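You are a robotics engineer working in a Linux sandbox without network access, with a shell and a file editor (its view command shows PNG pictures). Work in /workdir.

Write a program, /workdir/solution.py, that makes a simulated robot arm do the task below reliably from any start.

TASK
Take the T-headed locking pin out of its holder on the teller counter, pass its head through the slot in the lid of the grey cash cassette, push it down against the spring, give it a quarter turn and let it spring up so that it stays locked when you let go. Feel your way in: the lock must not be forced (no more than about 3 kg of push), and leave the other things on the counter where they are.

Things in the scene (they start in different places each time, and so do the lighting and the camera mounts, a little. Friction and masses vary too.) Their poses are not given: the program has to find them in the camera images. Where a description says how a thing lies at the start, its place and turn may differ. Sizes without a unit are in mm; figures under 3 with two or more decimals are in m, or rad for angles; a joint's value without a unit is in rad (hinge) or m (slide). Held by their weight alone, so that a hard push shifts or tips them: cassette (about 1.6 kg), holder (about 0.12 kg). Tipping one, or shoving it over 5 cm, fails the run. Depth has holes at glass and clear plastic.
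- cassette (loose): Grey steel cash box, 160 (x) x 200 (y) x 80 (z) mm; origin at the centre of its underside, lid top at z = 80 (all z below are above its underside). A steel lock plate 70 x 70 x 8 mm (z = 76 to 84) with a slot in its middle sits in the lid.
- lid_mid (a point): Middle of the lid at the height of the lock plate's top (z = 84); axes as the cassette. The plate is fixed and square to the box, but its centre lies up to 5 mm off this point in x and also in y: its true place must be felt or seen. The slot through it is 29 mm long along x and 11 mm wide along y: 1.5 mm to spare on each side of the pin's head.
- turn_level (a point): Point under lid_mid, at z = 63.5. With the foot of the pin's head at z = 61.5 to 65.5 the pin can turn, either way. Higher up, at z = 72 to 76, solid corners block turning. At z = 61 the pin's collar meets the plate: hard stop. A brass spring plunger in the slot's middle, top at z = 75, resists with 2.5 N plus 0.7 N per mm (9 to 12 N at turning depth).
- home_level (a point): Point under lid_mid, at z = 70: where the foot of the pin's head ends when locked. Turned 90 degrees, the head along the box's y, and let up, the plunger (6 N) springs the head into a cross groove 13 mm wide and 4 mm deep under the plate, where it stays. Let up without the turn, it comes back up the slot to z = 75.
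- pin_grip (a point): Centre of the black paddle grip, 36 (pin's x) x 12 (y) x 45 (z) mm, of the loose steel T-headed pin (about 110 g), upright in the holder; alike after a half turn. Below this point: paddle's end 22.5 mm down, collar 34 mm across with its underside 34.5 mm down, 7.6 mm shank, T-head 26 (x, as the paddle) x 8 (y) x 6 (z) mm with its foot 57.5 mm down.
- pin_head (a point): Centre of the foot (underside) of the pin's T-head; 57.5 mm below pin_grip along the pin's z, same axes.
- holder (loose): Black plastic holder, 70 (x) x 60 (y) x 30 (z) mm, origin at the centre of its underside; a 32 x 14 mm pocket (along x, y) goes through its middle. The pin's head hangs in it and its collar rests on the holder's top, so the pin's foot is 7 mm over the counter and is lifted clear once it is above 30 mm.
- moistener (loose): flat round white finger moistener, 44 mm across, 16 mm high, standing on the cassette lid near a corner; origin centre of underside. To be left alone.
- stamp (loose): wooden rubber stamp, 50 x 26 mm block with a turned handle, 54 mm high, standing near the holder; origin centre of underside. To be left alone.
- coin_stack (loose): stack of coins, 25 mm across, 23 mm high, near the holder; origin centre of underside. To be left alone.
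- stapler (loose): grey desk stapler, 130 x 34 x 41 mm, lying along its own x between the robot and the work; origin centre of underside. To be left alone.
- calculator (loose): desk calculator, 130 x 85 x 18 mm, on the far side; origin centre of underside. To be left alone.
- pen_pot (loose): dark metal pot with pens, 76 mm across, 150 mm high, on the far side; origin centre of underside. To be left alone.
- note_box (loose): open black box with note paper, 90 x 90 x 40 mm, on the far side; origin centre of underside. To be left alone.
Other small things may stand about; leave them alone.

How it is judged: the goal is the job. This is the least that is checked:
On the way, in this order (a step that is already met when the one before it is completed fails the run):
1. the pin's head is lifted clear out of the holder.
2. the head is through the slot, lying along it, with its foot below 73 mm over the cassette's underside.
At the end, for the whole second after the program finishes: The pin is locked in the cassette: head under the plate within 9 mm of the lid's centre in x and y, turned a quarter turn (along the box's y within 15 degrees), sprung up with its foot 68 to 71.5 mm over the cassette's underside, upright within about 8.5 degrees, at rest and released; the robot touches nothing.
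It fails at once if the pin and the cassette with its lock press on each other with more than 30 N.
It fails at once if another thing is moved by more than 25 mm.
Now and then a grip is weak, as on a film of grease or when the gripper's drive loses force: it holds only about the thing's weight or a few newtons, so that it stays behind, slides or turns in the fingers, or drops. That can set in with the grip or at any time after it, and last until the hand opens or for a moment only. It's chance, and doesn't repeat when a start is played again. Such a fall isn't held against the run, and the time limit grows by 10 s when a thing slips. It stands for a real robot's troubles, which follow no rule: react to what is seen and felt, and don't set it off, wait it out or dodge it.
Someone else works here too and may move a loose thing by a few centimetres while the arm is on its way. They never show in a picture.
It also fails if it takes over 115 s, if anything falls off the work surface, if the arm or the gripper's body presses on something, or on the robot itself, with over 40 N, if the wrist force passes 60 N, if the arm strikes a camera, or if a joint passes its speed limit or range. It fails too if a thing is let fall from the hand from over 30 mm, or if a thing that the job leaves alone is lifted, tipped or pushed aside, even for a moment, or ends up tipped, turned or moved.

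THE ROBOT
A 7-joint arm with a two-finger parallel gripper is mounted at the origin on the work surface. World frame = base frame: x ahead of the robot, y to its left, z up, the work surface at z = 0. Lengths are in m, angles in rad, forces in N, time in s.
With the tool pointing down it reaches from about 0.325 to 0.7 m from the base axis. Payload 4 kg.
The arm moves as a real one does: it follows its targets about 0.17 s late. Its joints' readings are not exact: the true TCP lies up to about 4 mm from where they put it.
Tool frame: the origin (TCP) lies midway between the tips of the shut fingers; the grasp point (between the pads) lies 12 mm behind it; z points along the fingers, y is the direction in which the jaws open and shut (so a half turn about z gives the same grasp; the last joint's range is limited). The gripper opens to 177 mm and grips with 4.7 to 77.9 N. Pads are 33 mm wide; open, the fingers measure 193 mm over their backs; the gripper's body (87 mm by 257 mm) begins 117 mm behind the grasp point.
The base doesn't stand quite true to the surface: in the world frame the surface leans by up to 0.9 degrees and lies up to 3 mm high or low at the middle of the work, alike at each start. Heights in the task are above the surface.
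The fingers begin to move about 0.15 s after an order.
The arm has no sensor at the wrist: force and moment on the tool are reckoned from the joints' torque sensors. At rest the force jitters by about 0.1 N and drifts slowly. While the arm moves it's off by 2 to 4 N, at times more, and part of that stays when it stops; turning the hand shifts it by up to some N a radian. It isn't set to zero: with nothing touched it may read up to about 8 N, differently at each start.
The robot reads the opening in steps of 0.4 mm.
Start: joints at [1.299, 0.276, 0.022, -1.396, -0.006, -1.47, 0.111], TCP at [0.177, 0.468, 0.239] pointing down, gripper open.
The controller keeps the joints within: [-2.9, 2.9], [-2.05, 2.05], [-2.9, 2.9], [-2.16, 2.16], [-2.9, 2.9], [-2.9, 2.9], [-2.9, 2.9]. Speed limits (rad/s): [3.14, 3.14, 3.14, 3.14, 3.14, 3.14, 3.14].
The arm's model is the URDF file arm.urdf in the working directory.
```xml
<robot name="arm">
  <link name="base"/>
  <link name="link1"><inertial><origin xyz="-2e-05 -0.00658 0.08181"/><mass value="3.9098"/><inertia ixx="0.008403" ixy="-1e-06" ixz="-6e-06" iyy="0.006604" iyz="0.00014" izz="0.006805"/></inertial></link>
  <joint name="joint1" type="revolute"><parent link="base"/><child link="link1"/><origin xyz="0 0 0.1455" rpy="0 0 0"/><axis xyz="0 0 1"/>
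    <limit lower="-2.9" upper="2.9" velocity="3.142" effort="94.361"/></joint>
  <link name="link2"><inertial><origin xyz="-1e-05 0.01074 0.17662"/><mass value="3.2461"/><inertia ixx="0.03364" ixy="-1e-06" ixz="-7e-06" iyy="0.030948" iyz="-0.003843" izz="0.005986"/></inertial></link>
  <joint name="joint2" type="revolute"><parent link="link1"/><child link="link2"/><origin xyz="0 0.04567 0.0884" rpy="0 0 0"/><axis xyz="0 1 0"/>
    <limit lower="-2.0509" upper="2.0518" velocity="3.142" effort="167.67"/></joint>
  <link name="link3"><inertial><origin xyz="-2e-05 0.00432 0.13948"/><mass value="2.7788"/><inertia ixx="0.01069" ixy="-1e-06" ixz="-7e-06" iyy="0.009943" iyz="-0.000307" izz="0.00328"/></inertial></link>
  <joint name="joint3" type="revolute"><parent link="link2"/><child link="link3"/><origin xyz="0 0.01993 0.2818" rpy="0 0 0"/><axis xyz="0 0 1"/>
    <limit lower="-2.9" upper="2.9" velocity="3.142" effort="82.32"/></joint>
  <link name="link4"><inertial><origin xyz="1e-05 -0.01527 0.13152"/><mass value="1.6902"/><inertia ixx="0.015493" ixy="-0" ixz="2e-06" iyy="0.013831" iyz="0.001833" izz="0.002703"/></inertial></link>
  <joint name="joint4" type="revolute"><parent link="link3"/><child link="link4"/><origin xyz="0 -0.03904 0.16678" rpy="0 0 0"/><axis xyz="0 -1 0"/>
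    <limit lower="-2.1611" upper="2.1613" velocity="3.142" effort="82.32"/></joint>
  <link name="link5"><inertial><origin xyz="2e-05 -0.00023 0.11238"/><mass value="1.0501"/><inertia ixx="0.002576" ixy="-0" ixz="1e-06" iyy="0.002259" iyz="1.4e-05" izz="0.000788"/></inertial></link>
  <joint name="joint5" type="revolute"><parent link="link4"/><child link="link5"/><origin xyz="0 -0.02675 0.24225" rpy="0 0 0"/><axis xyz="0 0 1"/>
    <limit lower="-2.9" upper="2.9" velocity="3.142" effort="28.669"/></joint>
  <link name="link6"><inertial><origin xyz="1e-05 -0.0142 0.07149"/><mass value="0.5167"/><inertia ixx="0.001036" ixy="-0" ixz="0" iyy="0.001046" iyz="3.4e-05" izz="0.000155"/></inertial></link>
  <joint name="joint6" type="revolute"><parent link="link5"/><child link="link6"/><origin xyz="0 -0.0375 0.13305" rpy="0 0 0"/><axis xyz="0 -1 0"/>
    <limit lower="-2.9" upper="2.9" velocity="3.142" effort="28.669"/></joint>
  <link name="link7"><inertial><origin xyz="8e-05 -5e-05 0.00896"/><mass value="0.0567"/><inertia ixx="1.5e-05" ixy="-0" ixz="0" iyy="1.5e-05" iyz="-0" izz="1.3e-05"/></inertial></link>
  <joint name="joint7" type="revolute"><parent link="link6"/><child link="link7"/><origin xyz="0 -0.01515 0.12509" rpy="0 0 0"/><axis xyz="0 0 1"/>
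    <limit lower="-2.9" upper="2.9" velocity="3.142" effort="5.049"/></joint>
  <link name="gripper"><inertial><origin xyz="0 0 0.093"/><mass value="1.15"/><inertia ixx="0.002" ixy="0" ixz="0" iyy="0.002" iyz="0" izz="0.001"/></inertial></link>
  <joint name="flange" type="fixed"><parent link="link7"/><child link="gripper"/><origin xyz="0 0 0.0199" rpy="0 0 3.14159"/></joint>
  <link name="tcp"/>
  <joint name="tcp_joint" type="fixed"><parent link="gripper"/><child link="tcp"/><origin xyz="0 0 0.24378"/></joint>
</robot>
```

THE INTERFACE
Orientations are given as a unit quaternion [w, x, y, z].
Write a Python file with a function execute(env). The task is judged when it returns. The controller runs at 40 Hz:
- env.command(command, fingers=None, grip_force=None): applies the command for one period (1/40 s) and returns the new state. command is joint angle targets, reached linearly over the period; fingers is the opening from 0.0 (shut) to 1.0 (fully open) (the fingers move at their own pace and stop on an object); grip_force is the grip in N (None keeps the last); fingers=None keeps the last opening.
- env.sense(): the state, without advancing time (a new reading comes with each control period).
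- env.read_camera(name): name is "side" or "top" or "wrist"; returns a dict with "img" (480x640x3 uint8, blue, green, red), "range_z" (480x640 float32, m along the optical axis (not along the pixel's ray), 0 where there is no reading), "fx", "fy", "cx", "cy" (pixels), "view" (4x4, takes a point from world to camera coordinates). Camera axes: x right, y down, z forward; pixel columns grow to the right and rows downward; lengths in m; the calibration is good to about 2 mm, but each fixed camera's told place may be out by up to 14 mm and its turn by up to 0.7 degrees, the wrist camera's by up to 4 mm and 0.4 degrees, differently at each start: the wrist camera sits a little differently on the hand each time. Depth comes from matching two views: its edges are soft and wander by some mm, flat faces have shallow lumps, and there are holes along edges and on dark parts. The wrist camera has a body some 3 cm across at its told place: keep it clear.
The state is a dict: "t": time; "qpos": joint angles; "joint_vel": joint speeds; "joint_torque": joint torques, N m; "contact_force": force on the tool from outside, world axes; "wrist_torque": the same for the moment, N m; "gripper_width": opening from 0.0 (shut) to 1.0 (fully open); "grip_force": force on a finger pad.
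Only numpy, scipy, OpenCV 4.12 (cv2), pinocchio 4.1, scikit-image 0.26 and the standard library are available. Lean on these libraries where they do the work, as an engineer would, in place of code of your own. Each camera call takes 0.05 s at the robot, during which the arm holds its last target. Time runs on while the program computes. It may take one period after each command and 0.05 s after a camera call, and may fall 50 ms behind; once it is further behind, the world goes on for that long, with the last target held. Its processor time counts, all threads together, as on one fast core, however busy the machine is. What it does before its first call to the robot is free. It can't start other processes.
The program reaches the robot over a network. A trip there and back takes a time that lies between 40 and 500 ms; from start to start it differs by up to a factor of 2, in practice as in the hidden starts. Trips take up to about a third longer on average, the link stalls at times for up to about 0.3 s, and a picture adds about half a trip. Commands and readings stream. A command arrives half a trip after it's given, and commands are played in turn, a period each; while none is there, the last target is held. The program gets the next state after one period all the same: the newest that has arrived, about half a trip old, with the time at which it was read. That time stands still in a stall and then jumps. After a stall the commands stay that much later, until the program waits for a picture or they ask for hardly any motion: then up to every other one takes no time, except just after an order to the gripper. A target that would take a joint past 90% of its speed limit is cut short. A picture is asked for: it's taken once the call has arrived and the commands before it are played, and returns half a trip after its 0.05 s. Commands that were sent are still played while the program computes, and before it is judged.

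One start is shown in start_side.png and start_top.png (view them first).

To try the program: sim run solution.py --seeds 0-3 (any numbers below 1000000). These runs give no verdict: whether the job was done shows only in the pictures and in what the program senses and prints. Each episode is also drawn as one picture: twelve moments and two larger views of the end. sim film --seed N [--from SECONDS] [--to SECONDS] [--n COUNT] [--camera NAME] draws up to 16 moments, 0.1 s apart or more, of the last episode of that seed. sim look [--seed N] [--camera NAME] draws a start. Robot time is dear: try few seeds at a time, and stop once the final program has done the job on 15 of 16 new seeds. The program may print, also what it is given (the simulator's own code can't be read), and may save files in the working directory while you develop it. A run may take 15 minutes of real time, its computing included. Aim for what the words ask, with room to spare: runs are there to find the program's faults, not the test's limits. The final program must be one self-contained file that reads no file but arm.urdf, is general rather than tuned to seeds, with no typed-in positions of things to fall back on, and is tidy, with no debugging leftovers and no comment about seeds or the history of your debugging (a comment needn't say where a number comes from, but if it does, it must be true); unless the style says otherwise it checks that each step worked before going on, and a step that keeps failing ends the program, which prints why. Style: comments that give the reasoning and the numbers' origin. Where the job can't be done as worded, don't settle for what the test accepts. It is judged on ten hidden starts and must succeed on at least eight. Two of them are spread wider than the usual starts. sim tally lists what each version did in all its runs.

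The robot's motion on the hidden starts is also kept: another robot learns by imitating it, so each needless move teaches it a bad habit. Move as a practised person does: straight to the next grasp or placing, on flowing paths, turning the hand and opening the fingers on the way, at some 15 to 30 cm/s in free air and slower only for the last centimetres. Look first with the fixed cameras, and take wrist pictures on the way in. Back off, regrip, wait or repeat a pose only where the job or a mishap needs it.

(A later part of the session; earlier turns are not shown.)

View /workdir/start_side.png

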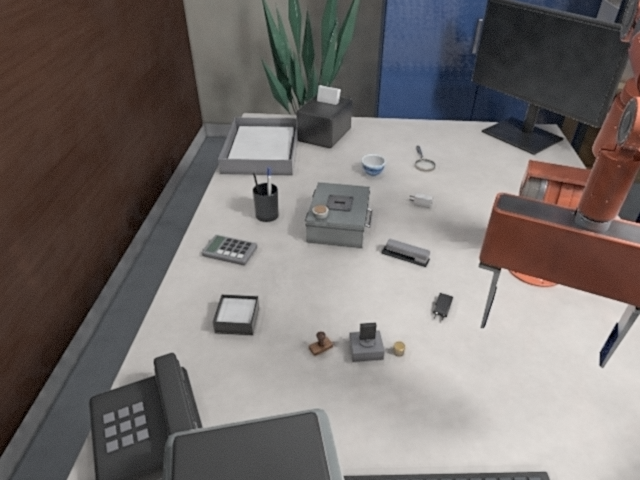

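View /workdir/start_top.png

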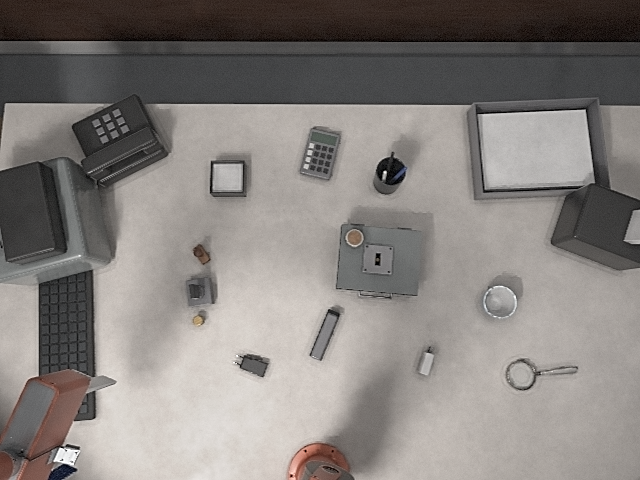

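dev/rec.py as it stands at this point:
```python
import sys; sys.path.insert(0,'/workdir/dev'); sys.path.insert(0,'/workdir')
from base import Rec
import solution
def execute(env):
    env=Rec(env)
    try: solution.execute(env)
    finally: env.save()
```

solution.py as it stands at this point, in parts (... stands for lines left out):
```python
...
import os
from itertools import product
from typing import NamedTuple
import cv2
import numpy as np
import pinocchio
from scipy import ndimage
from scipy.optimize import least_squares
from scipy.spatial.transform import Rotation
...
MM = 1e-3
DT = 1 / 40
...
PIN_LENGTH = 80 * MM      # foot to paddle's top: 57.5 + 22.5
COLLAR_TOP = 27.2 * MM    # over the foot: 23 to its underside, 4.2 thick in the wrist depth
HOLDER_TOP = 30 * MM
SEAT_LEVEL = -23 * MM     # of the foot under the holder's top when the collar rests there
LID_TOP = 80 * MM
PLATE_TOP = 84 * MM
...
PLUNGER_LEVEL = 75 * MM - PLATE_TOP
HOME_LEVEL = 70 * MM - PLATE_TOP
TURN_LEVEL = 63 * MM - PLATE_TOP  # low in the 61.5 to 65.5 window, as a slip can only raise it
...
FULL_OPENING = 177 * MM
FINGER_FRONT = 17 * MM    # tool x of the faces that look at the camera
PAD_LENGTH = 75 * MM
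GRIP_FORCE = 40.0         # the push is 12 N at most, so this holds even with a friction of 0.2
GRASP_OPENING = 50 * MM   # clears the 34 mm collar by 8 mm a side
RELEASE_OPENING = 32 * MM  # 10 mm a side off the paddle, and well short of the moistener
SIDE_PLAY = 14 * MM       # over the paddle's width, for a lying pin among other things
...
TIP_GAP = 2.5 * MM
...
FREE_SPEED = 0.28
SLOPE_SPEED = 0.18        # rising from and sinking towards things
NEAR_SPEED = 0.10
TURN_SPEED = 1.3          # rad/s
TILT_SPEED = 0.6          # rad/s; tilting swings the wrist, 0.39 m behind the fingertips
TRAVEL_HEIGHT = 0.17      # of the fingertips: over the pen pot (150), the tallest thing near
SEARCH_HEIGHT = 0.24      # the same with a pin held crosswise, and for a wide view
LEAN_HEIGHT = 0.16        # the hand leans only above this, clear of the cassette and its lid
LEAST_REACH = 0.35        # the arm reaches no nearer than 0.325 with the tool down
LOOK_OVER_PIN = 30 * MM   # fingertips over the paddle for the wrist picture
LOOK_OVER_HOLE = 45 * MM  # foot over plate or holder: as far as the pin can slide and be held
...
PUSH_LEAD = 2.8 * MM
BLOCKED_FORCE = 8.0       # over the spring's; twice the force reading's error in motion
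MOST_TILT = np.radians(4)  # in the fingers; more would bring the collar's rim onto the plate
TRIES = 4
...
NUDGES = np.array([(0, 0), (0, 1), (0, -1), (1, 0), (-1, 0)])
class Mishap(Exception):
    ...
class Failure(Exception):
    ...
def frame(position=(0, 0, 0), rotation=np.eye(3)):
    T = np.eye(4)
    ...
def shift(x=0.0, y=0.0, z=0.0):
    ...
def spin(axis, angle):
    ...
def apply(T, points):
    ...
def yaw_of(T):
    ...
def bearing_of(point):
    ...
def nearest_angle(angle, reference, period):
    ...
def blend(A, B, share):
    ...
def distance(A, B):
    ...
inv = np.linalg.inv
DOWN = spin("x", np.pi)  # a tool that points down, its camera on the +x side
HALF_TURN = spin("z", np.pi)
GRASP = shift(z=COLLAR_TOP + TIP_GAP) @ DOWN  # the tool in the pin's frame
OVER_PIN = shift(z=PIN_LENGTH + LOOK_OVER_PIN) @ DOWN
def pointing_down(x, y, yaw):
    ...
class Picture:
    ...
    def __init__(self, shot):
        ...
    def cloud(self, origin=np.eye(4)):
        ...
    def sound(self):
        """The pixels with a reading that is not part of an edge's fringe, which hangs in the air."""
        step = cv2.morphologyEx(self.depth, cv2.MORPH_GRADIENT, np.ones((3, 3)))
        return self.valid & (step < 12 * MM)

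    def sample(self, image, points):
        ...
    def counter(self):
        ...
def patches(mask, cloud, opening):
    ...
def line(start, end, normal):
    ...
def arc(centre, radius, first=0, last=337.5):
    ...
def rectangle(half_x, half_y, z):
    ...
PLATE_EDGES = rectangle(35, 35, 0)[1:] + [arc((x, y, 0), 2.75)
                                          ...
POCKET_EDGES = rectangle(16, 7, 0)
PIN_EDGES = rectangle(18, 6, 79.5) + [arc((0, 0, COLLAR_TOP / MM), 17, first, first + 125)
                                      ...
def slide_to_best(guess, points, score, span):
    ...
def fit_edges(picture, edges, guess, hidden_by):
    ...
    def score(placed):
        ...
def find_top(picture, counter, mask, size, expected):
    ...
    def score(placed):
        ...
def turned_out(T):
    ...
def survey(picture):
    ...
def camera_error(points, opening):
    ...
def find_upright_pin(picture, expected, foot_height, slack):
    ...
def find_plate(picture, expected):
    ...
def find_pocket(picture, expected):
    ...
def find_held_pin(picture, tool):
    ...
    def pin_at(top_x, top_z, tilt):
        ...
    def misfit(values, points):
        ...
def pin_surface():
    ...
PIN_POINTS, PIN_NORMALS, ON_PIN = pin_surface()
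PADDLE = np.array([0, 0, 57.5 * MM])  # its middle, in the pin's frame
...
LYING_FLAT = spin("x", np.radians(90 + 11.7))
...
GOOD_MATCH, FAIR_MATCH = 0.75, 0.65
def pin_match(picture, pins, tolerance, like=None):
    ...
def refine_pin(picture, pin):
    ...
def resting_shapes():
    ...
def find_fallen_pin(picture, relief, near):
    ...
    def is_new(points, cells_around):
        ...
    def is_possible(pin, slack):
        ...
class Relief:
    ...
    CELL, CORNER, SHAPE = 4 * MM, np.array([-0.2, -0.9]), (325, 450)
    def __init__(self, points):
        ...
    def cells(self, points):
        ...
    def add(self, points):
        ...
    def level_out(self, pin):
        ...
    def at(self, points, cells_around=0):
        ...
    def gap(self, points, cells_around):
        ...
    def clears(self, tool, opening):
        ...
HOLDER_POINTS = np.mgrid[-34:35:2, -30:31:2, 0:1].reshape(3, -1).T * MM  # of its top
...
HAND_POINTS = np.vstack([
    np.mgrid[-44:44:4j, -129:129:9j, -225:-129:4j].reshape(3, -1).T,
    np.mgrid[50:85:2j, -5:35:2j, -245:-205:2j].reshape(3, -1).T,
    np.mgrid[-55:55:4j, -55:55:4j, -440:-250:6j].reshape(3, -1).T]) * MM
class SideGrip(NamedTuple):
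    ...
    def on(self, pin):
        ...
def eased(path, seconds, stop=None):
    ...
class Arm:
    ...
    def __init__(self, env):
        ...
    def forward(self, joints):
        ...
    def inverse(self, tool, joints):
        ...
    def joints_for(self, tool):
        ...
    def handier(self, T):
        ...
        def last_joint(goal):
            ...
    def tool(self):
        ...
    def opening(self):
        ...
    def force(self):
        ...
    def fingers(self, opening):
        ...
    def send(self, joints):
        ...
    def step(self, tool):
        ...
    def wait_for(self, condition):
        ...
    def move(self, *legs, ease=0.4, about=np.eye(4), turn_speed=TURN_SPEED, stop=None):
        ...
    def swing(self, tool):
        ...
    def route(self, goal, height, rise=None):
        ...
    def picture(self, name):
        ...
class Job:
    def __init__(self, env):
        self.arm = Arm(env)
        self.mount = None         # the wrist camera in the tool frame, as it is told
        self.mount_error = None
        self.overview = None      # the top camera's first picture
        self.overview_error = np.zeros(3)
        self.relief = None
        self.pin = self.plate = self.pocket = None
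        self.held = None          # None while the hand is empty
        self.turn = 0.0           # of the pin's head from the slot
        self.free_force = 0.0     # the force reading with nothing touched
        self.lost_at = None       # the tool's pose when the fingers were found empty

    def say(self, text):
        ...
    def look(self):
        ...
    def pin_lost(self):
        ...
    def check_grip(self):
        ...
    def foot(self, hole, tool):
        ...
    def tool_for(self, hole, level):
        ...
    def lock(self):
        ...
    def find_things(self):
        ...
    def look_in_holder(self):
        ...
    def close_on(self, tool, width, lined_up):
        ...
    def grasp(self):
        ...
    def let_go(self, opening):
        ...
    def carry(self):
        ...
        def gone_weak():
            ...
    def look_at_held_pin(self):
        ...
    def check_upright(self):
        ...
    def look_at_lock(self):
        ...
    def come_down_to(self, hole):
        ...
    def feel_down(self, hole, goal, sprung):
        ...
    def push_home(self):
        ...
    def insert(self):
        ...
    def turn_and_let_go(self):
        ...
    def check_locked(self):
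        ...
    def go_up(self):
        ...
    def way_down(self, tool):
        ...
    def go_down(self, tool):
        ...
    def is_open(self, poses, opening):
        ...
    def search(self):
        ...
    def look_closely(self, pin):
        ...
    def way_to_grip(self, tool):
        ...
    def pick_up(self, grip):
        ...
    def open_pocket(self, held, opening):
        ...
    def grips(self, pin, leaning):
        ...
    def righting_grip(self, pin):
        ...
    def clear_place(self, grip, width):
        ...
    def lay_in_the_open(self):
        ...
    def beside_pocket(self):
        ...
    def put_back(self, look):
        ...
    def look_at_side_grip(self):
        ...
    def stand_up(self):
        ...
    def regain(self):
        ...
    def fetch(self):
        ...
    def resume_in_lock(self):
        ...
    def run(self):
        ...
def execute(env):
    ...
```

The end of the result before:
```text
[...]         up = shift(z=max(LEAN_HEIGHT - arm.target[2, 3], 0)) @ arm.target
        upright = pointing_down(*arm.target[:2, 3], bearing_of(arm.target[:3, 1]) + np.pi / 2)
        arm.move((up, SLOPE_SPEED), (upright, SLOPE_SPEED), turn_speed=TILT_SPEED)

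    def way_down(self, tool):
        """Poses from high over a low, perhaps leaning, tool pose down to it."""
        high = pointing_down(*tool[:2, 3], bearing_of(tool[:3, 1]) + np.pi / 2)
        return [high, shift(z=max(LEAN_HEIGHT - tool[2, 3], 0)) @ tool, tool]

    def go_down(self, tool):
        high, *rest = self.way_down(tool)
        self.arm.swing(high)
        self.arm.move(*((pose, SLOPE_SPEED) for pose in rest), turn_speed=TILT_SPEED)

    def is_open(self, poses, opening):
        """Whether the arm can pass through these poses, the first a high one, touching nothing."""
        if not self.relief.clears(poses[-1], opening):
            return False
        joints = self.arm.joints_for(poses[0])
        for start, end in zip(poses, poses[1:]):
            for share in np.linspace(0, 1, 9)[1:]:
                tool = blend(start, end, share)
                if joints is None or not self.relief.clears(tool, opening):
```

```bash
cd /workdir && sed -n 1101,1400p solution.py; wc -l solution.py
```

```text
                    return False
                before, joints = joints, self.arm.inverse(tool, joints)
                # Keep off the limits, the stretched elbow and the wrist's singular pose, and
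                # don't fold the wide gripper back against the forearm.
                if (joints is None or np.abs(joints - before).max() > 0.4 or abs(joints[6]) > 2.8
                        or not 0.35 < abs(joints[3]) < 2.12 or not 0.3 < abs(joints[5]) < 2.3):
                    return False
        return True

    def search(self):
        """Look for the pin from above, and map what stands around it."""
        arm = self.arm
        arm.fingers(GRASP_OPENING)
        self.go_up()
        cloud = cv2.medianBlur(self.overview.cloud(self.overview.counter()), 5)
        self.relief = Relief(cloud.reshape(-1, 3) + self.overview_error * [1, 1, 0])
        self.relief.add(apply(self.pocket, HOLDER_POINTS) * [1, 1, 0] + [0, 0, HOLDER_TOP])

        # The hand had moved on by the time the fingers were found shut. A pin close to the
        # cassette shows from one side only, so the spots to look from lie all round.
        lost = (arm.target if self.lost_at is None else self.lost_at)[:2, 3]
        back = (self.pocket - self.plate)[:2, 3] / distance(self.pocket, self.plate)
        spots = [lost + 0.06 * back, lost + 0.2 * back, lost - 0.1 * back, lost + (0.12, 0),
                 lost - (0.12, 0)]
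        best = (0.0,)
        for spot in spots:
            # Seen from 3 cm further back, a spot is clear of the fingers in the picture.
            reach = np.clip(np.linalg.norm(spot) - 0.03, LEAST_REACH, 0.66)
            arm.swing(pointing_down(*spot * reach / np.linalg.norm(spot), bearing_of(spot)))
            picture, tool = self.look()
            self.relief.counter = picture.counter()
            pin, match = find_fallen_pin(picture, self.relief, lost)
            print("   search", spot.round(3), match, None if pin is None else pin[:3, 3].round(3))  # DEV
            if match > best[0]:
                best = match, pin, picture, tool
            if match > GOOD_MATCH:
                break
        if best[0] < FAIR_MATCH:
            raise Failure("the pin is nowhere to be seen")

        _, self.pin, picture, tool = best
        self.relief.counter = picture.counter()
        hand = ndimage.maximum_filter(picture.cloud(tool)[..., 2] < 0.02, 13)
        self.relief.add(picture.cloud(self.relief.counter)[picture.sound() & ~hand])
        self.relief.level_out(self.pin)
        plate = find_plate(picture, self.plate)
        if plate is not None:
            self.plate = plate

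    def look_closely(self, pin):
        pin, match = refine_pin(self.look()[0], pin)
        print("   close", match, pin[:3, 3].round(4), np.degrees(np.arcsin(pin[2, :3])).round(1))  # DEV
        if match < 0.5:  # lower than in the search: there is nothing to mistake for it here
            raise Mishap("the pin is not where it was seen")
        return pin

    def way_to_grip(self, tool):
        return self.way_down(tool @ shift(z=-60 * MM)) + [tool]

    def pick_up(self, grip):
        """Take the fallen pin with a side grip, and lift it."""
        tool, width, _ = grip.on(self.pin)
        self.arm.fingers(width + SIDE_PLAY)
        self.go_down(self.way_to_grip(tool)[-2])
        # The arm's errors change with its posture, so the pin is placed again from here.
        seen, width, held = grip.on(self.look_closely(self.pin))
        if np.abs(seen - tool)[:3, :3].max() > 0.3:
            raise Mishap("the pin does not lie as it seemed to")
        self.close_on(seen, width, seen @ shift(z=-45 * MM))
        self.held = held
        self.go_up()
        self.check_grip()

    def open_pocket(self, held, opening):
        """The pocket's frame, either way round, that a pin held like this can be brought to."""
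        for pocket in (self.pocket, self.pocket @ HALF_TURN):
            over, seated = (pocket @ shift(z=z) @ inv(held) for z in (LOOK_OVER_HOLE, SEAT_LEVEL))
            if self.is_open(self.way_down(over) + [seated, seated @ shift(z=-60 * MM)], opening):
                return pocket
        return None

    def grips(self, pin, leaning):
        """The side grips on a fallen pin that the hand has room for, the best first."""
        if leaning:
            grips = [SideGrip(PADDLE[2], lean) for lean in np.radians([50, 57, 64, 42])]
        else:
            grips = [SideGrip(station * MM, 0, ahead * MM, turned) for ahead, station, turned
                     in product((0, 7, 14), (57, 46, 37), (False, True))]
        for grip in grips:
            tool, width, _ = grip.on(pin)
            # Across the paddle's thin way the pads must stay off the collar.
            if width > 34 * MM or grip.station - grip.ahead > 50 * MM:
                if self.is_open(self.way_to_grip(tool), width + SIDE_PLAY):
                    yield grip

    def righting_grip(self, pin):
        """A grip by which a fallen pin can be stood in the holder, with the pocket's frame.

        A lying pin has to come up by 100 degrees. The hand can't lie flat near the counter, so
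        it leans by about half of that to pick the pin up, and by the rest the other way to set
        it down. A pin propped up against something needs no lean to be picked up."""
        for grip in self.grips(pin, leaning=pin[2, 2] < 0.5):
            _, width, held = grip.on(pin)
            pocket = self.open_pocket(held, width + SIDE_PLAY)
            if pocket is not None:
                return grip, pocket
        return None

    def clear_place(self, grip, width):
        """The nearest frame, lying on the bare counter, from which the pin can be righted."""
        rest = LYING_FLAT if width > 34 * MM else spin("y", np.pi / 2)
        rest = spin("z", -bearing_of(rest[:3, 2])) @ rest @ shift(*-PADDLE)
        rest = shift(z=-apply(rest, PIN_POINTS[ON_PIN])[:, 2].min()) @ rest
        spots = np.mgrid[0.3:0.66:0.03, -0.4:0.4:0.03, 0:1].reshape(3, -1).T
        spots = spots[self.relief.at(spots, 13) == 0]  # nothing within 5 cm
        spots = spots[np.argsort(np.linalg.norm(spots - self.pin[:3, 3], axis=1))]
        # The arm leans its hand best across its own direction.
        for spot, heading in product(spots, np.radians([90, -90, 60, -60, 120, -120])):
            pin = self.relief.counter @ shift(*spot) @ spin("z", bearing_of(spot) + heading) @ rest
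            if (self.righting_grip(pin) is not None
                    and self.is_open(self.way_down(grip.on(pin)[0]), width + SIDE_PLAY)):
                return pin
        raise Failure("there is no room to stand the pin up")

    def lay_in_the_open(self):
        """Move a fallen pin to where the hand has room to lean over it."""
        grip = next(self.grips(self.pin, leaning=False), None)
        if grip is None:
            raise Failure("the fingers can't get at the pin where it lies")
        width = grip.on(self.pin)[1]
        place = self.clear_place(grip, width)
        self.pick_up(grip)
        # Whatever way it hangs, its lowest point is let go 3 mm over the counter.
        down = grip.on(place)[0]
        hanging = apply(inv(self.relief.counter) @ down @ self.held, PIN_POINTS[ON_PIN])
        down = shift(z=3 * MM - hanging[:, 2].min()) @ down
        self.go_down(shift(z=25 * MM) @ down)
        self.arm.move((down, 0.05))
        self.check_grip()
        self.let_go(width + SIDE_PLAY)
        self.lost_at = down
        self.arm.move((shift(z=60 * MM) @ down, NEAR_SPEED))
        self.pin = self.look_closely(place)
        self.go_up()

    def beside_pocket(self):
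        """A tool pose over the holder, set back so that the held pin does not hide it."""
        return self.tool_for(self.pocket, LOOK_OVER_HOLE) @ shift(x=-25 * MM)

    def put_back(self, look):
        """Stand the held pin in the holder; the hand is over it, and `look` renews `held`."""
        arm = self.arm
        width = arm.opening
        for nudge in NUDGES * 3 * MM:
            pocket = find_pocket(look(), self.pocket)
            print("   pocket", None if pocket is None else np.round((inv(self.pocket) @ pocket)[:3, 3] * 1000, 1))  # DEV
            if pocket is not None:
                self.pocket = pocket
            aim = self.pocket @ shift(*nudge)
            self.come_down_to(aim)
            if self.feel_down(aim, SEAT_LEVEL + 3 * MM, sprung=False):
                self.let_go(width + SIDE_PLAY)
                self.pocket = turned_out(self.pocket)
                arm.move((arm.target @ shift(z=-60 * MM), NEAR_SPEED))
                self.say("pin stood in its holder")
                return
            arm.move((self.tool_for(aim, 15 * MM), 0.05), (self.beside_pocket(), NEAR_SPEED))
        raise Failure("the pin does not go back into its holder")

    def look_at_side_grip(self):
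        """Like look_at_held_pin, for a pin that was picked up lying."""
        picture, tool = self.look()
        self.check_grip()
        pin, match = refine_pin(picture, tool @ self.held)
        seen = inv(self.held) @ inv(tool) @ pin
        print("   side", match, np.round(seen[:3, 3] * 1000, 1), np.degrees(pinocchio.log3(seen[:3, :3])).round(1))  # DEV
        if match > 0.4:  # the fingers hide a good part of it
            # The pads leave it only slides in their plane and a turn about the jaws' axis.
            held = inv(tool) @ pin
            tilt = pinocchio.log3(held[:3, :3] @ self.held[:3, :3].T)[1]
            self.held = frame(held[:3, 3] * [1, 0, 1], (spin("y", tilt) @ self.held)[:3, :3])
        return picture

    def stand_up(self):
        """Bring a lying pin upright into its holder."""
        if self.righting_grip(self.pin) is None:
            self.lay_in_the_open()
        plan = self.righting_grip(self.pin)
        if plan is None:
            raise Mishap("the pin did not stay as it was laid")
        grip, self.pocket = plan
        self.pick_up(grip)
        self.go_down(self.beside_pocket())
        self.put_back(self.look_at_side_grip)
        self.go_up()
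        self.arm.fingers(GRASP_OPENING)
        self.arm.swing(pointing_down(*self.pocket[:2, 3], yaw_of(self.pocket)))

    def regain(self):
        """Get a good grip on the pin again, wherever it is; True if it stands in the lock."""
        arm = self.arm
        if not self.pin_lost():
            if self.turn:
                raise Failure("the pin is stuck in the lock, part turned")
            over = self.beside_pocket()
            if distance(arm.target, over) > 0.1:
                # Straight up first: the head may be in the slot.
                height = self.tool_for(self.plate, LOOK_OVER_HOLE + 15 * MM)[2, 3]
                up = shift(z=max(height - arm.target[2, 3], 0)) @ arm.target
                arm.move(*arm.route(over, height, rise=up))
            else:
                arm.move((over, SLOPE_SPEED))
            self.put_back(self.look_at_held_pin)
        elif self.lost_at is None or distance(self.lost_at, self.pocket) > 30 * MM:
            self.search()
            in_lock = (distance(self.pin, self.plate) < 15 * MM
                       and self.pin[2, 3] < self.plate[2, 3])
            in_holder = distance(self.pin, self.pocket) < 20 * MM
            if self.pin[2, 2] > (0.8 if in_lock or in_holder else 0.995):  # it stands
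                self.pin = turned_out(self.pin)
                self.go_down(self.pin @ OVER_PIN)
                self.pin = self.look_closely(self.pin)
                self.grasp()
                return in_lock
            self.say("the pin has fallen over")
            self.stand_up()
        self.lost_at = None
        self.look_in_holder()
        self.grasp()
        return False

    # ---- the whole

    def fetch(self):
        """The first grip on the pin, which also shows how far out the top camera is."""
        rough = self.pin
        self.look_in_holder()
        # Its error is much the same all over the counter, and under 3 cm unless the pin moved.
        if distance(rough, self.pin) < 30 * MM:
            self.overview_error = (self.pin - rough)[:3, 3]
            self.plate = shift(*self.overview_error) @ self.plate
        self.grasp()
        return False

    def resume_in_lock(self):
        """Straighten a pin that was gripped standing in the lock, and push it down again."""
        seat = inv(self.plate) @ self.pin
        self.turn = yaw_of(seat)
        if abs(nearest_angle(self.turn, 0, np.pi)) < np.radians(10):  # still in the slot
            self.plate = self.plate @ spin("z", nearest_angle(0, self.turn, np.pi))
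            self.turn = 0.0
        self.free_force = self.arm.force - 3  # the spring will come on top of the pin's weight
        self.arm.move((self.tool_for(self.lock, seat[2, 3]), 0.02), about=self.held, turn_speed=0.3)
        if not self.push_home():
            raise Mishap("the head is held up in the lock")

    def run(self):
        self.find_things()
        get_pin = self.fetch
        for _ in range(TRIES + 2):
            try:
                if get_pin():
                    self.resume_in_lock()
                else:
                    self.carry()
                    self.insert()
                self.turn_and_let_go()
                self.check_locked()
                self.say("locked")
                return
            except Mishap as mishap:
                self.say(mishap)
                get_pin = self.regain
        raise Failure("too many mishaps")


def execute(env):
    job = Job(env)
    try:
        job.run()
    except (Failure, Mishap) as reason:
        job.say(f"giving up: {reason}")
1382 solution.py
```

```bash
cd /workdir && python3 - <<'EOF'
import re
s=open('solution.py').read()
s=s.replace('''        seen = inv(self.held) @ inv(tool) @ pin
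        print("   side"''','''        print("   side"''')
# status lines worth keeping
s=re.sub(r'            print\("   pin off".*\n','            self.say(f"pin seen {distance(pin, self.pin) / MM:.0f} mm from where it was expected")\n',s)
s=re.sub(r'                print\("   plate off".*\n','                off = distance(plate, self.plate)\n                self.say(f"lock plate seen {off / MM:.0f} mm from where it was expected")\n',s)
s=''.join(l for l in s.splitlines(True) if not l.rstrip().endswith('# DEV'))
s=s.replace("self.lost_at = None       # the tool's pose when the fingers were found empty","self.lost_at = None       # the tool's pose near which a missing pin is looked for")
s=s.replace('"""The pixels with a reading that is not part of an edge\'s fringe, which hangs in the air."""','"""The pixels with a reading, less the fringes that hang in the air along edges."""')
open('solution.py','w').write(s)
EOF
grep -n "DEV\|print(" solution.py; awk 'length>100{print FILENAME": "FNR": "length}' solution.py
python3 - <<'EOF'
import ast,re
s=open('/workdir/solution.py').read()
t=ast.parse(s)
names=set()
for n in ast.walk(t):
    if isinstance(n,(ast.FunctionDef,ast.ClassDef)): names.add(n.name)
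    if isinstance(n,ast.Name) and isinstance(n.ctx,ast.Store): names.add(n.id)
    if isinstance(n,ast.Attribute) and isinstance(n.ctx,ast.Store): names.add(n.attr)
    if isinstance(n,ast.alias): names.add(n.name.split('.')[-1] if not n.asname else n.asname)
for n in sorted(names):
    if len(re.findall(r'\b'+n+r'\b',s))<2: print('unused',n)
for f in ast.walk(t):
    if isinstance(f,ast.FunctionDef):
        st={n.id for n in ast.walk(f) if isinstance(n,ast.Name) and isinstance(n.ctx,ast.Store)}|{a.arg for a in f.args.args}
        ld={n.id for n in ast.walk(f) if isinstance(n,ast.Name) and isinstance(n.ctx,ast.Load)}
        if st-ld-{'_','self'}: print(f.name,st-ld-{'_','self'})
EOF
python3 -c "import solution"; grep -n -i "seed\|debug" solution.py
```

```text
814:        print(f"{self.arm.state['t']:5.1f} s  {text}")
unused execute
```

```bash
cd /workdir && sim run solution.py --seeds 100-103 2>&1 | tail -60
```

```text
seed 100: ran (20.81 s, 0.27 s of it while the program computed)
  peaks (forces smoothed over 0.04 s; joint_speed as a share of its limit): {'wrist_N': 8.78, 'joint_speed': 0.41}
  printed:
      5.0 s  pin seen 29 mm from where it was expected
      7.5 s  pin gripped
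     10.5 s  lock plate seen 4 mm from where it was expected
     14.9 s  head through the slot, foot at 63.2 mm
     19.3 s  pin let go: foot at 69.7 mm, turned 90 degrees, paddle 1.5 mm off the slot's middle
     19.3 s  locked
seed 101: ran (20.29 s, 0.28 s of it while the program computed)
  peaks (forces smoothed over 0.04 s; joint_speed as a share of its limit): {'wrist_N': 8.85, 'joint_speed': 0.41}
  printed:
      4.5 s  pin seen 8 mm from where it was expected
      6.7 s  pin gripped
      9.9 s  lock plate seen 3 mm from where it was expected
     14.4 s  head through the slot, foot at 63.6 mm
     18.7 s  pin let go: foot at 69.6 mm, turned 88 degrees, paddle 0.7 mm off the slot's middle
     18.7 s  locked
seed 102: ran (19.2 s, 0.28 s of it while the program computed)
  peaks (forces smoothed over 0.04 s; joint_speed as a share of its limit): {'wrist_N': 8.85, 'joint_speed': 0.41}
  printed:
      4.5 s  pin seen 11 mm from where it was expected
      6.7 s  pin gripped
      9.6 s  lock plate seen 4 mm from where it was expected
     13.8 s  head through the slot, foot at 63.2 mm
     17.7 s  pin let go: foot at 69.4 mm, turned 89 degrees, paddle 1.2 mm off the slot's middle
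     17.7 s  locked
seed 103: ran (18.42 s, 0.28 s of it while the program computed)
  peaks (forces smoothed over 0.04 s; joint_speed as a share of its limit): {'wrist_N': 8.99, 'joint_speed': 0.41}
  printed:
      3.8 s  pin seen 16 mm from where it was expected
      6.0 s  pin gripped
      8.3 s  lock plate seen 3 mm from where it was expected
     12.6 s  head through the slot, foot at 63.5 mm
     16.9 s  pin let go: foot at 69.6 mm, turned 90 degrees, paddle 1.4 mm off the slot's middle
     16.9 s  locked
seed 100 drawn, picture: /workdir/pics/film_43_100.png
seed 101 drawn, picture: /workdir/pics/film_43_101.png
seed 102 drawn, picture: /workdir/pics/film_43_102.png
seed 103 drawn, picture: /workdir/pics/film_43_103.png
4 run
```

View /workdir/pics/film_43_100.png

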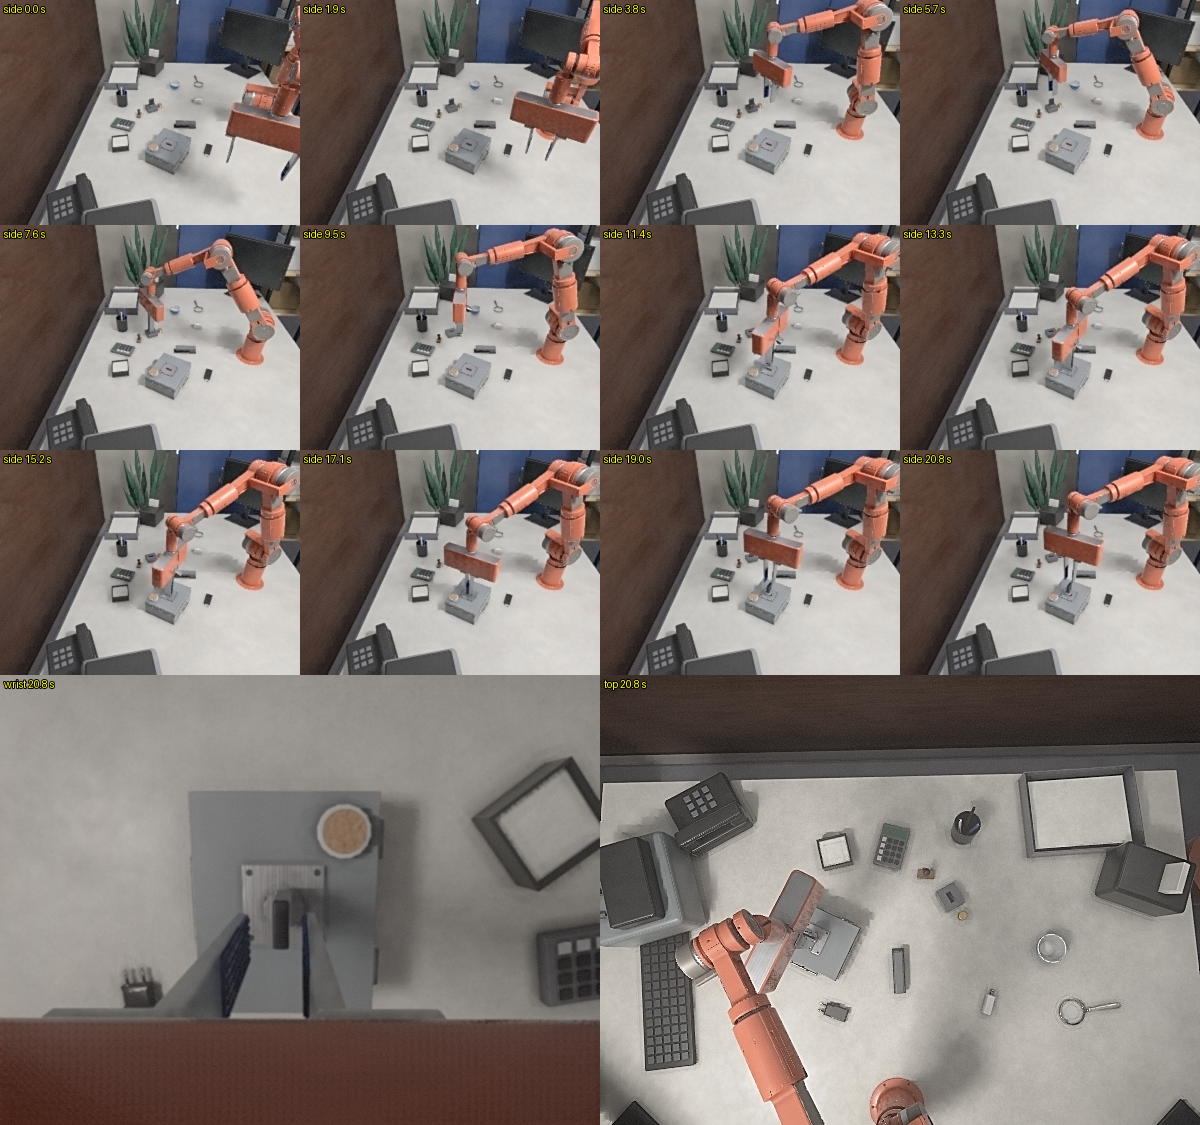

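```bash
cd /workdir && sed -i 's|# Its error is much the same all over the counter, and under 3 cm unless the pin moved.|# Its error is much the same all over the counter. Over 3 cm, a moved pin is likelier.|' solution.py && grep -n "Over 3 cm" solution.py && sim run solution.py --seeds 104-109 2>&1 | grep -v drawn
```

```text
1328:        # Its error is much the same all over the counter. Over 3 cm, a moved pin is likelier.
seed 104: ran (21.47 s, 0.32 s of it while the program computed)
  peaks (forces smoothed over 0.04 s; joint_speed as a share of its limit): {'wrist_N': 8.9, 'joint_speed': 0.41}
  printed:
      5.0 s  pin seen 15 mm from where it was expected
      7.2 s  pin gripped
     10.7 s  lock plate seen 4 mm from where it was expected
     15.8 s  head through the slot, foot at 63.6 mm
     20.0 s  pin let go: foot at 69.8 mm, turned 88 degrees, paddle 1.2 mm off the slot's middle
     20.0 s  locked
seed 105: ran (21.22 s, 0.28 s of it while the program computed)
  peaks (forces smoothed over 0.04 s; joint_speed as a share of its limit): {'wrist_N': 8.88, 'joint_speed': 0.41}
  printed:
      5.2 s  pin seen 16 mm from where it was expected
      7.5 s  pin gripped
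     10.4 s  lock plate seen 7 mm from where it was expected
     15.2 s  head through the slot, foot at 63.3 mm
     19.6 s  pin let go: foot at 69.4 mm, turned 90 degrees, paddle 1.2 mm off the slot's middle
     19.6 s  locked
seed 106: ran (18.32 s, 0.29 s of it while the program computed)
  peaks (forces smoothed over 0.04 s; joint_speed as a share of its limit): {'wrist_N': 8.74, 'joint_speed': 0.41}
  printed:
      3.8 s  pin seen 15 mm from where it was expected
      5.8 s  pin gripped
      8.6 s  lock plate seen 5 mm from where it was expected
     12.8 s  head through the slot, foot at 63.6 mm
     16.8 s  pin let go: foot at 69.5 mm, turned 89 degrees, paddle 2.2 mm off the slot's middle
     16.8 s  locked
seed 107: ran (22.47 s, 0.25 s of it while the program computed)
  peaks (forces smoothed over 0.04 s; joint_speed as a share of its limit): {'wrist_N': 9.08, 'joint_speed': 0.41}
  printed:
      5.4 s  pin seen 23 mm from where it was expected
      7.8 s  pin gripped
     11.5 s  lock plate seen 9 mm from where it was expected
     16.3 s  head through the slot, foot at 63.3 mm
     20.9 s  pin let go: foot at 69.6 mm, turned 89 degrees, paddle 2.3 mm off the slot's middle
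     20.9 s  locked
seed 108: ran (24.77 s, 0.28 s of it while the program computed)
  peaks (forces smoothed over 0.04 s; joint_speed as a share of its limit): {'wrist_N': 8.84, 'joint_speed': 0.41}
  printed:
      5.0 s  pin seen 16 mm from where it was expected
      7.2 s  pin gripped
      8.5 s  the pin slipped out of the fingers
      9.5 s  pin seen 1 mm from where it was expected
     11.7 s  pin gripped
     14.5 s  lock plate seen 2 mm from where it was expected
     19.0 s  head through the slot, foot at 63.7 mm
     23.2 s  pin let go: foot at 69.7 mm, turned 89 degrees, paddle 2.3 mm off the slot's middle
     23.2 s  locked
seed 109: ran (19.16 s, 0.28 s of it while the program computed)
  peaks (forces smoothed over 0.04 s; joint_speed as a share of its limit): {'wrist_N': 8.56, 'joint_speed': 0.41}
  printed:
      4.1 s  pin seen 24 mm from where it was expected
      4.9 s  pin seen 2 mm from where it was expected
      7.1 s  pin gripped
      9.7 s  lock plate seen 3 mm from where it was expected
     13.7 s  head through the slot, foot at 63.5 mm
     17.7 s  pin let go: foot at 69.4 mm, turned 90 degrees, paddle 3.1 mm off the slot's middle
     17.7 s  locked
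6 run
```

```bash
cd /workdir && sim run solution.py --seeds 110-114 2>&1 | grep -v drawn
```

```text
seed 110: ran (18.07 s, 0.34 s of it while the program computed)
  peaks (forces smoothed over 0.04 s; joint_speed as a share of its limit): {'wrist_N': 8.73, 'joint_speed': 0.41}
  printed:
      3.8 s  pin seen 21 mm from where it was expected
      5.9 s  pin gripped
      8.6 s  lock plate seen 13 mm from where it was expected
     12.6 s  head through the slot, foot at 63.7 mm
     16.6 s  pin let go: foot at 69.5 mm, turned 89 degrees, paddle 2.0 mm off the slot's middle
     16.6 s  locked
seed 111: ran (21.62 s, 0.28 s of it while the program computed)
  peaks (forces smoothed over 0.04 s; joint_speed as a share of its limit): {'wrist_N': 9.39, 'joint_speed': 0.41}
  printed:
      5.5 s  pin seen 25 mm from where it was expected
      7.8 s  pin gripped
     11.1 s  lock plate seen 9 mm from where it was expected
     15.8 s  head through the slot, foot at 63.3 mm
     20.1 s  pin let go: foot at 69.6 mm, turned 89 degrees, paddle 2.6 mm off the slot's middle
     20.1 s  locked
seed 112: ran (22.07 s, 0.28 s of it while the program computed)
  peaks (forces smoothed over 0.04 s; joint_speed as a share of its limit): {'wrist_N': 8.59, 'joint_speed': 0.41}
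  printed:
      5.0 s  pin seen 8 mm from where it was expected
      7.4 s  pin gripped
     10.7 s  lock plate seen 6 mm from where it was expected
     16.0 s  head through the slot, foot at 62.8 mm
     20.5 s  pin let go: foot at 69.6 mm, turned 90 degrees, paddle 0.1 mm off the slot's middle
     20.5 s  locked
seed 113: ran (21.65 s, 0.28 s of it while the program computed)
  peaks (forces smoothed over 0.04 s; joint_speed as a share of its limit): {'wrist_N': 9.05, 'joint_speed': 0.41}
  printed:
      5.3 s  pin seen 7 mm from where it was expected
      7.5 s  pin gripped
     11.0 s  lock plate seen 7 mm from where it was expected
     15.8 s  head through the slot, foot at 62.9 mm
     20.1 s  pin let go: foot at 69.5 mm, turned 89 degrees, paddle 1.8 mm off the slot's middle
     20.1 s  locked
seed 114: ran (18.72 s, 0.28 s of it while the program computed)
  peaks (forces smoothed over 0.04 s; joint_speed as a share of its limit): {'wrist_N': 8.51, 'joint_speed': 0.41}
  printed:
      3.5 s  pin seen 27 mm from where it was expected
      4.4 s  pin seen 0 mm from where it was expected
      6.4 s  pin gripped
      9.5 s  lock plate seen 3 mm from where it was expected
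     13.3 s  head through the slot, foot at 63.3 mm
     17.2 s  pin let go: foot at 69.2 mm, turned 90 degrees, paddle 2.6 mm off the slot's middle
     17.2 s  locked
5 run
```

```bash
cd /workdir && sim run solution.py --seeds 115-119 2>&1
```

```text
seed 115: ran (18.12 s, 0.26 s of it while the program computed)
  peaks (forces smoothed over 0.04 s; joint_speed as a share of its limit): {'wrist_N': 9.09, 'joint_speed': 0.41}
  printed:
      3.9 s  pin seen 9 mm from where it was expected
      5.8 s  pin gripped
      8.8 s  lock plate seen 3 mm from where it was expected
     12.7 s  head through the slot, foot at 63.4 mm
     16.6 s  pin let go: foot at 69.6 mm, turned 90 degrees, paddle 3.0 mm off the slot's middle
     16.6 s  locked
seed 116: ran (38.34 s, 0.09 s of it while the program computed)
  peaks (forces smoothed over 0.04 s; joint_speed as a share of its limit): {'wrist_N': 6.51, 'joint_speed': 0.22}
  printed:
      5.0 s  pin seen 15 mm from where it was expected
      9.3 s  the fingers shut to 32 mm, not on the paddle
     10.7 s  pin seen 9 mm from where it was expected
     14.7 s  the fingers shut to 32 mm, not on the paddle
     16.2 s  pin seen 9 mm from where it was expected
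     20.2 s  the fingers shut to 32 mm, not on the paddle
     21.6 s  pin seen 10 mm from where it was expected
     25.6 s  the fingers shut to 32 mm, not on the paddle
     27.0 s  pin seen 9 mm from where it was expected
     31.0 s  the fingers shut to 32 mm, not on the paddle
     32.4 s  pin seen 9 mm from where it was expected
     36.7 s  the fingers shut to 32 mm, not on the paddle
     36.7 s  giving up: too many mishaps
seed 117: ran (21.36 s, 0.28 s of it while the program computed)
  peaks (forces smoothed over 0.04 s; joint_speed as a share of its limit): {'wrist_N': 8.72, 'joint_speed': 0.41}
  printed:
      5.3 s  pin seen 15 mm from where it was expected
      7.6 s  pin gripped
     10.6 s  lock plate seen 7 mm from where it was expected
     15.4 s  head through the slot, foot at 63.3 mm
     19.8 s  pin let go: foot at 69.6 mm, turned 90 degrees, paddle 1.6 mm off the slot's middle
     19.8 s  locked
seed 118: ran (21.47 s, 0.27 s of it while the program computed)
  peaks (forces smoothed over 0.04 s; joint_speed as a share of its limit): {'wrist_N': 8.81, 'joint_speed': 0.41}
  printed:
      3.9 s  pin seen 4 mm from where it was expected
      6.2 s  pin gripped
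     10.5 s  lock plate seen 4 mm from where it was expected
     15.5 s  head through the slot, foot at 63.3 mm
     19.9 s  pin let go: foot at 69.3 mm, turned 89 degrees, paddle 1.7 mm off the slot's middle
     19.9 s  locked
seed 119: ran (22.42 s, 0.27 s of it while the program computed)
  peaks (forces smoothed over 0.04 s; joint_speed as a share of its limit): {'wrist_N': 8.71, 'joint_speed': 0.41}
  printed:
      5.5 s  pin seen 8 mm from where it was expected
      7.8 s  pin gripped
     11.8 s  lock plate seen 4 mm from where it was expected
     16.5 s  head through the slot, foot at 63.4 mm
     20.8 s  pin let go: foot at 69.5 mm, turned 90 degrees, paddle 1.1 mm off the slot's middle
     20.8 s  locked
seed 115 drawn, picture: /workdir/pics/film_59_115.png
seed 116 drawn, picture: /workdir/pics/film_59_116.png
seed 117 drawn, picture: /workdir/pics/film_59_117.png
seed 118 drawn, picture: /workdir/pics/film_59_118.png
seed 119 drawn, picture: /workdir/pics/film_59_119.png
5 run
```

View /workdir/pics/film_59_116.png

```bash
cd /workdir && cat dev/rec.py dev/tr.py; ls dev
```

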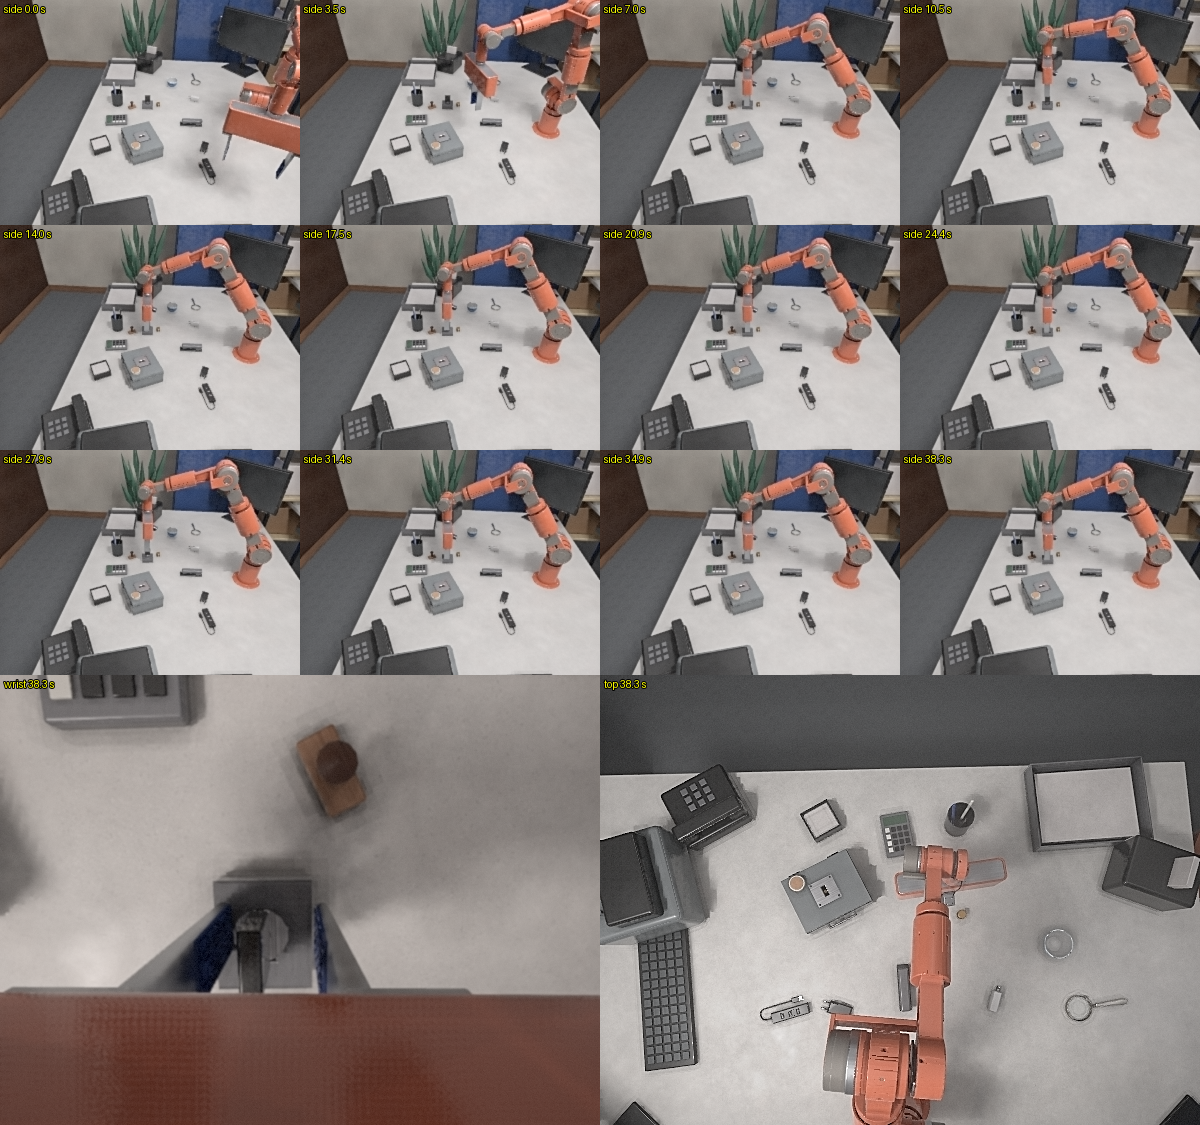

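```text
import sys; sys.path.insert(0,'/workdir/dev'); sys.path.insert(0,'/workdir')
from base import Rec
import solution
def execute(env):
    env=Rec(env)
    try: solution.execute(env)
    finally: env.save()
from base import *
import sys
np.set_printoptions(precision=2,suppress=True,linewidth=170)
log,pics=pickle.load(open(f'r_{sys.argv[1]}.pkl','rb'))
for i in range(int(sys.argv[2]),min(len(log),int(sys.argv[3])),int(sys.argv[4])):
    q,f,s=log[i]; A=fk(q);B=fk(s['qpos']); print(i,'%.2f'%s['t'],A[:3,3]*1000,'%.1f'%np.degrees(np.arctan2(A[1,0],A[0,0])),(B-A)[:3,3]*1000,'%.1f'%np.degrees(np.arctan2(B[1,0],B[0,0])),s['contact_force'],s['wrist_torque'],'%.2f w%.1f g%.1f'%(s['joint_torque'][6],s['gripper_width']*177,s['grip_force']))
a.py
arm.urdf
base.py
crop.py
ex1.py
ex2.py
ex3.py
fallen.py
g_0.pkl
go.sh
grab.py
i_drop.py
i_miss.py
i_moved.py
i_short.py
i_slide.py
i_slot.py
i_weak.py
inj.py
m.png
n.png
plan.py
r_0.pkl
r_1.pkl
r_10.pkl
r_11.pkl
r_12.pkl
r_13.pkl
r_14.pkl
r_15.pkl
r_16.pkl
r_17.pkl
r_18.pkl
r_19.pkl
r_2.pkl
r_20.pkl
r_21.pkl
r_22.pkl
r_23.pkl
r_24.pkl
r_25.pkl
r_26.pkl
r_27.pkl
r_28.pkl
r_29.pkl
r_3.pkl
r_30.pkl
r_31.pkl
r_32.pkl
r_33.pkl
r_34.pkl
r_35.pkl
r_36.pkl
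r_37.pkl
r_4.pkl
r_5.pkl
r_6.pkl
r_7.pkl
r_8.pkl
r_9.pkl
rec.py
rel11.png
rel12.png
rel13.png
rel14.png
show.py
solution_dev.py
tr.py
v1.py
vis.py
```

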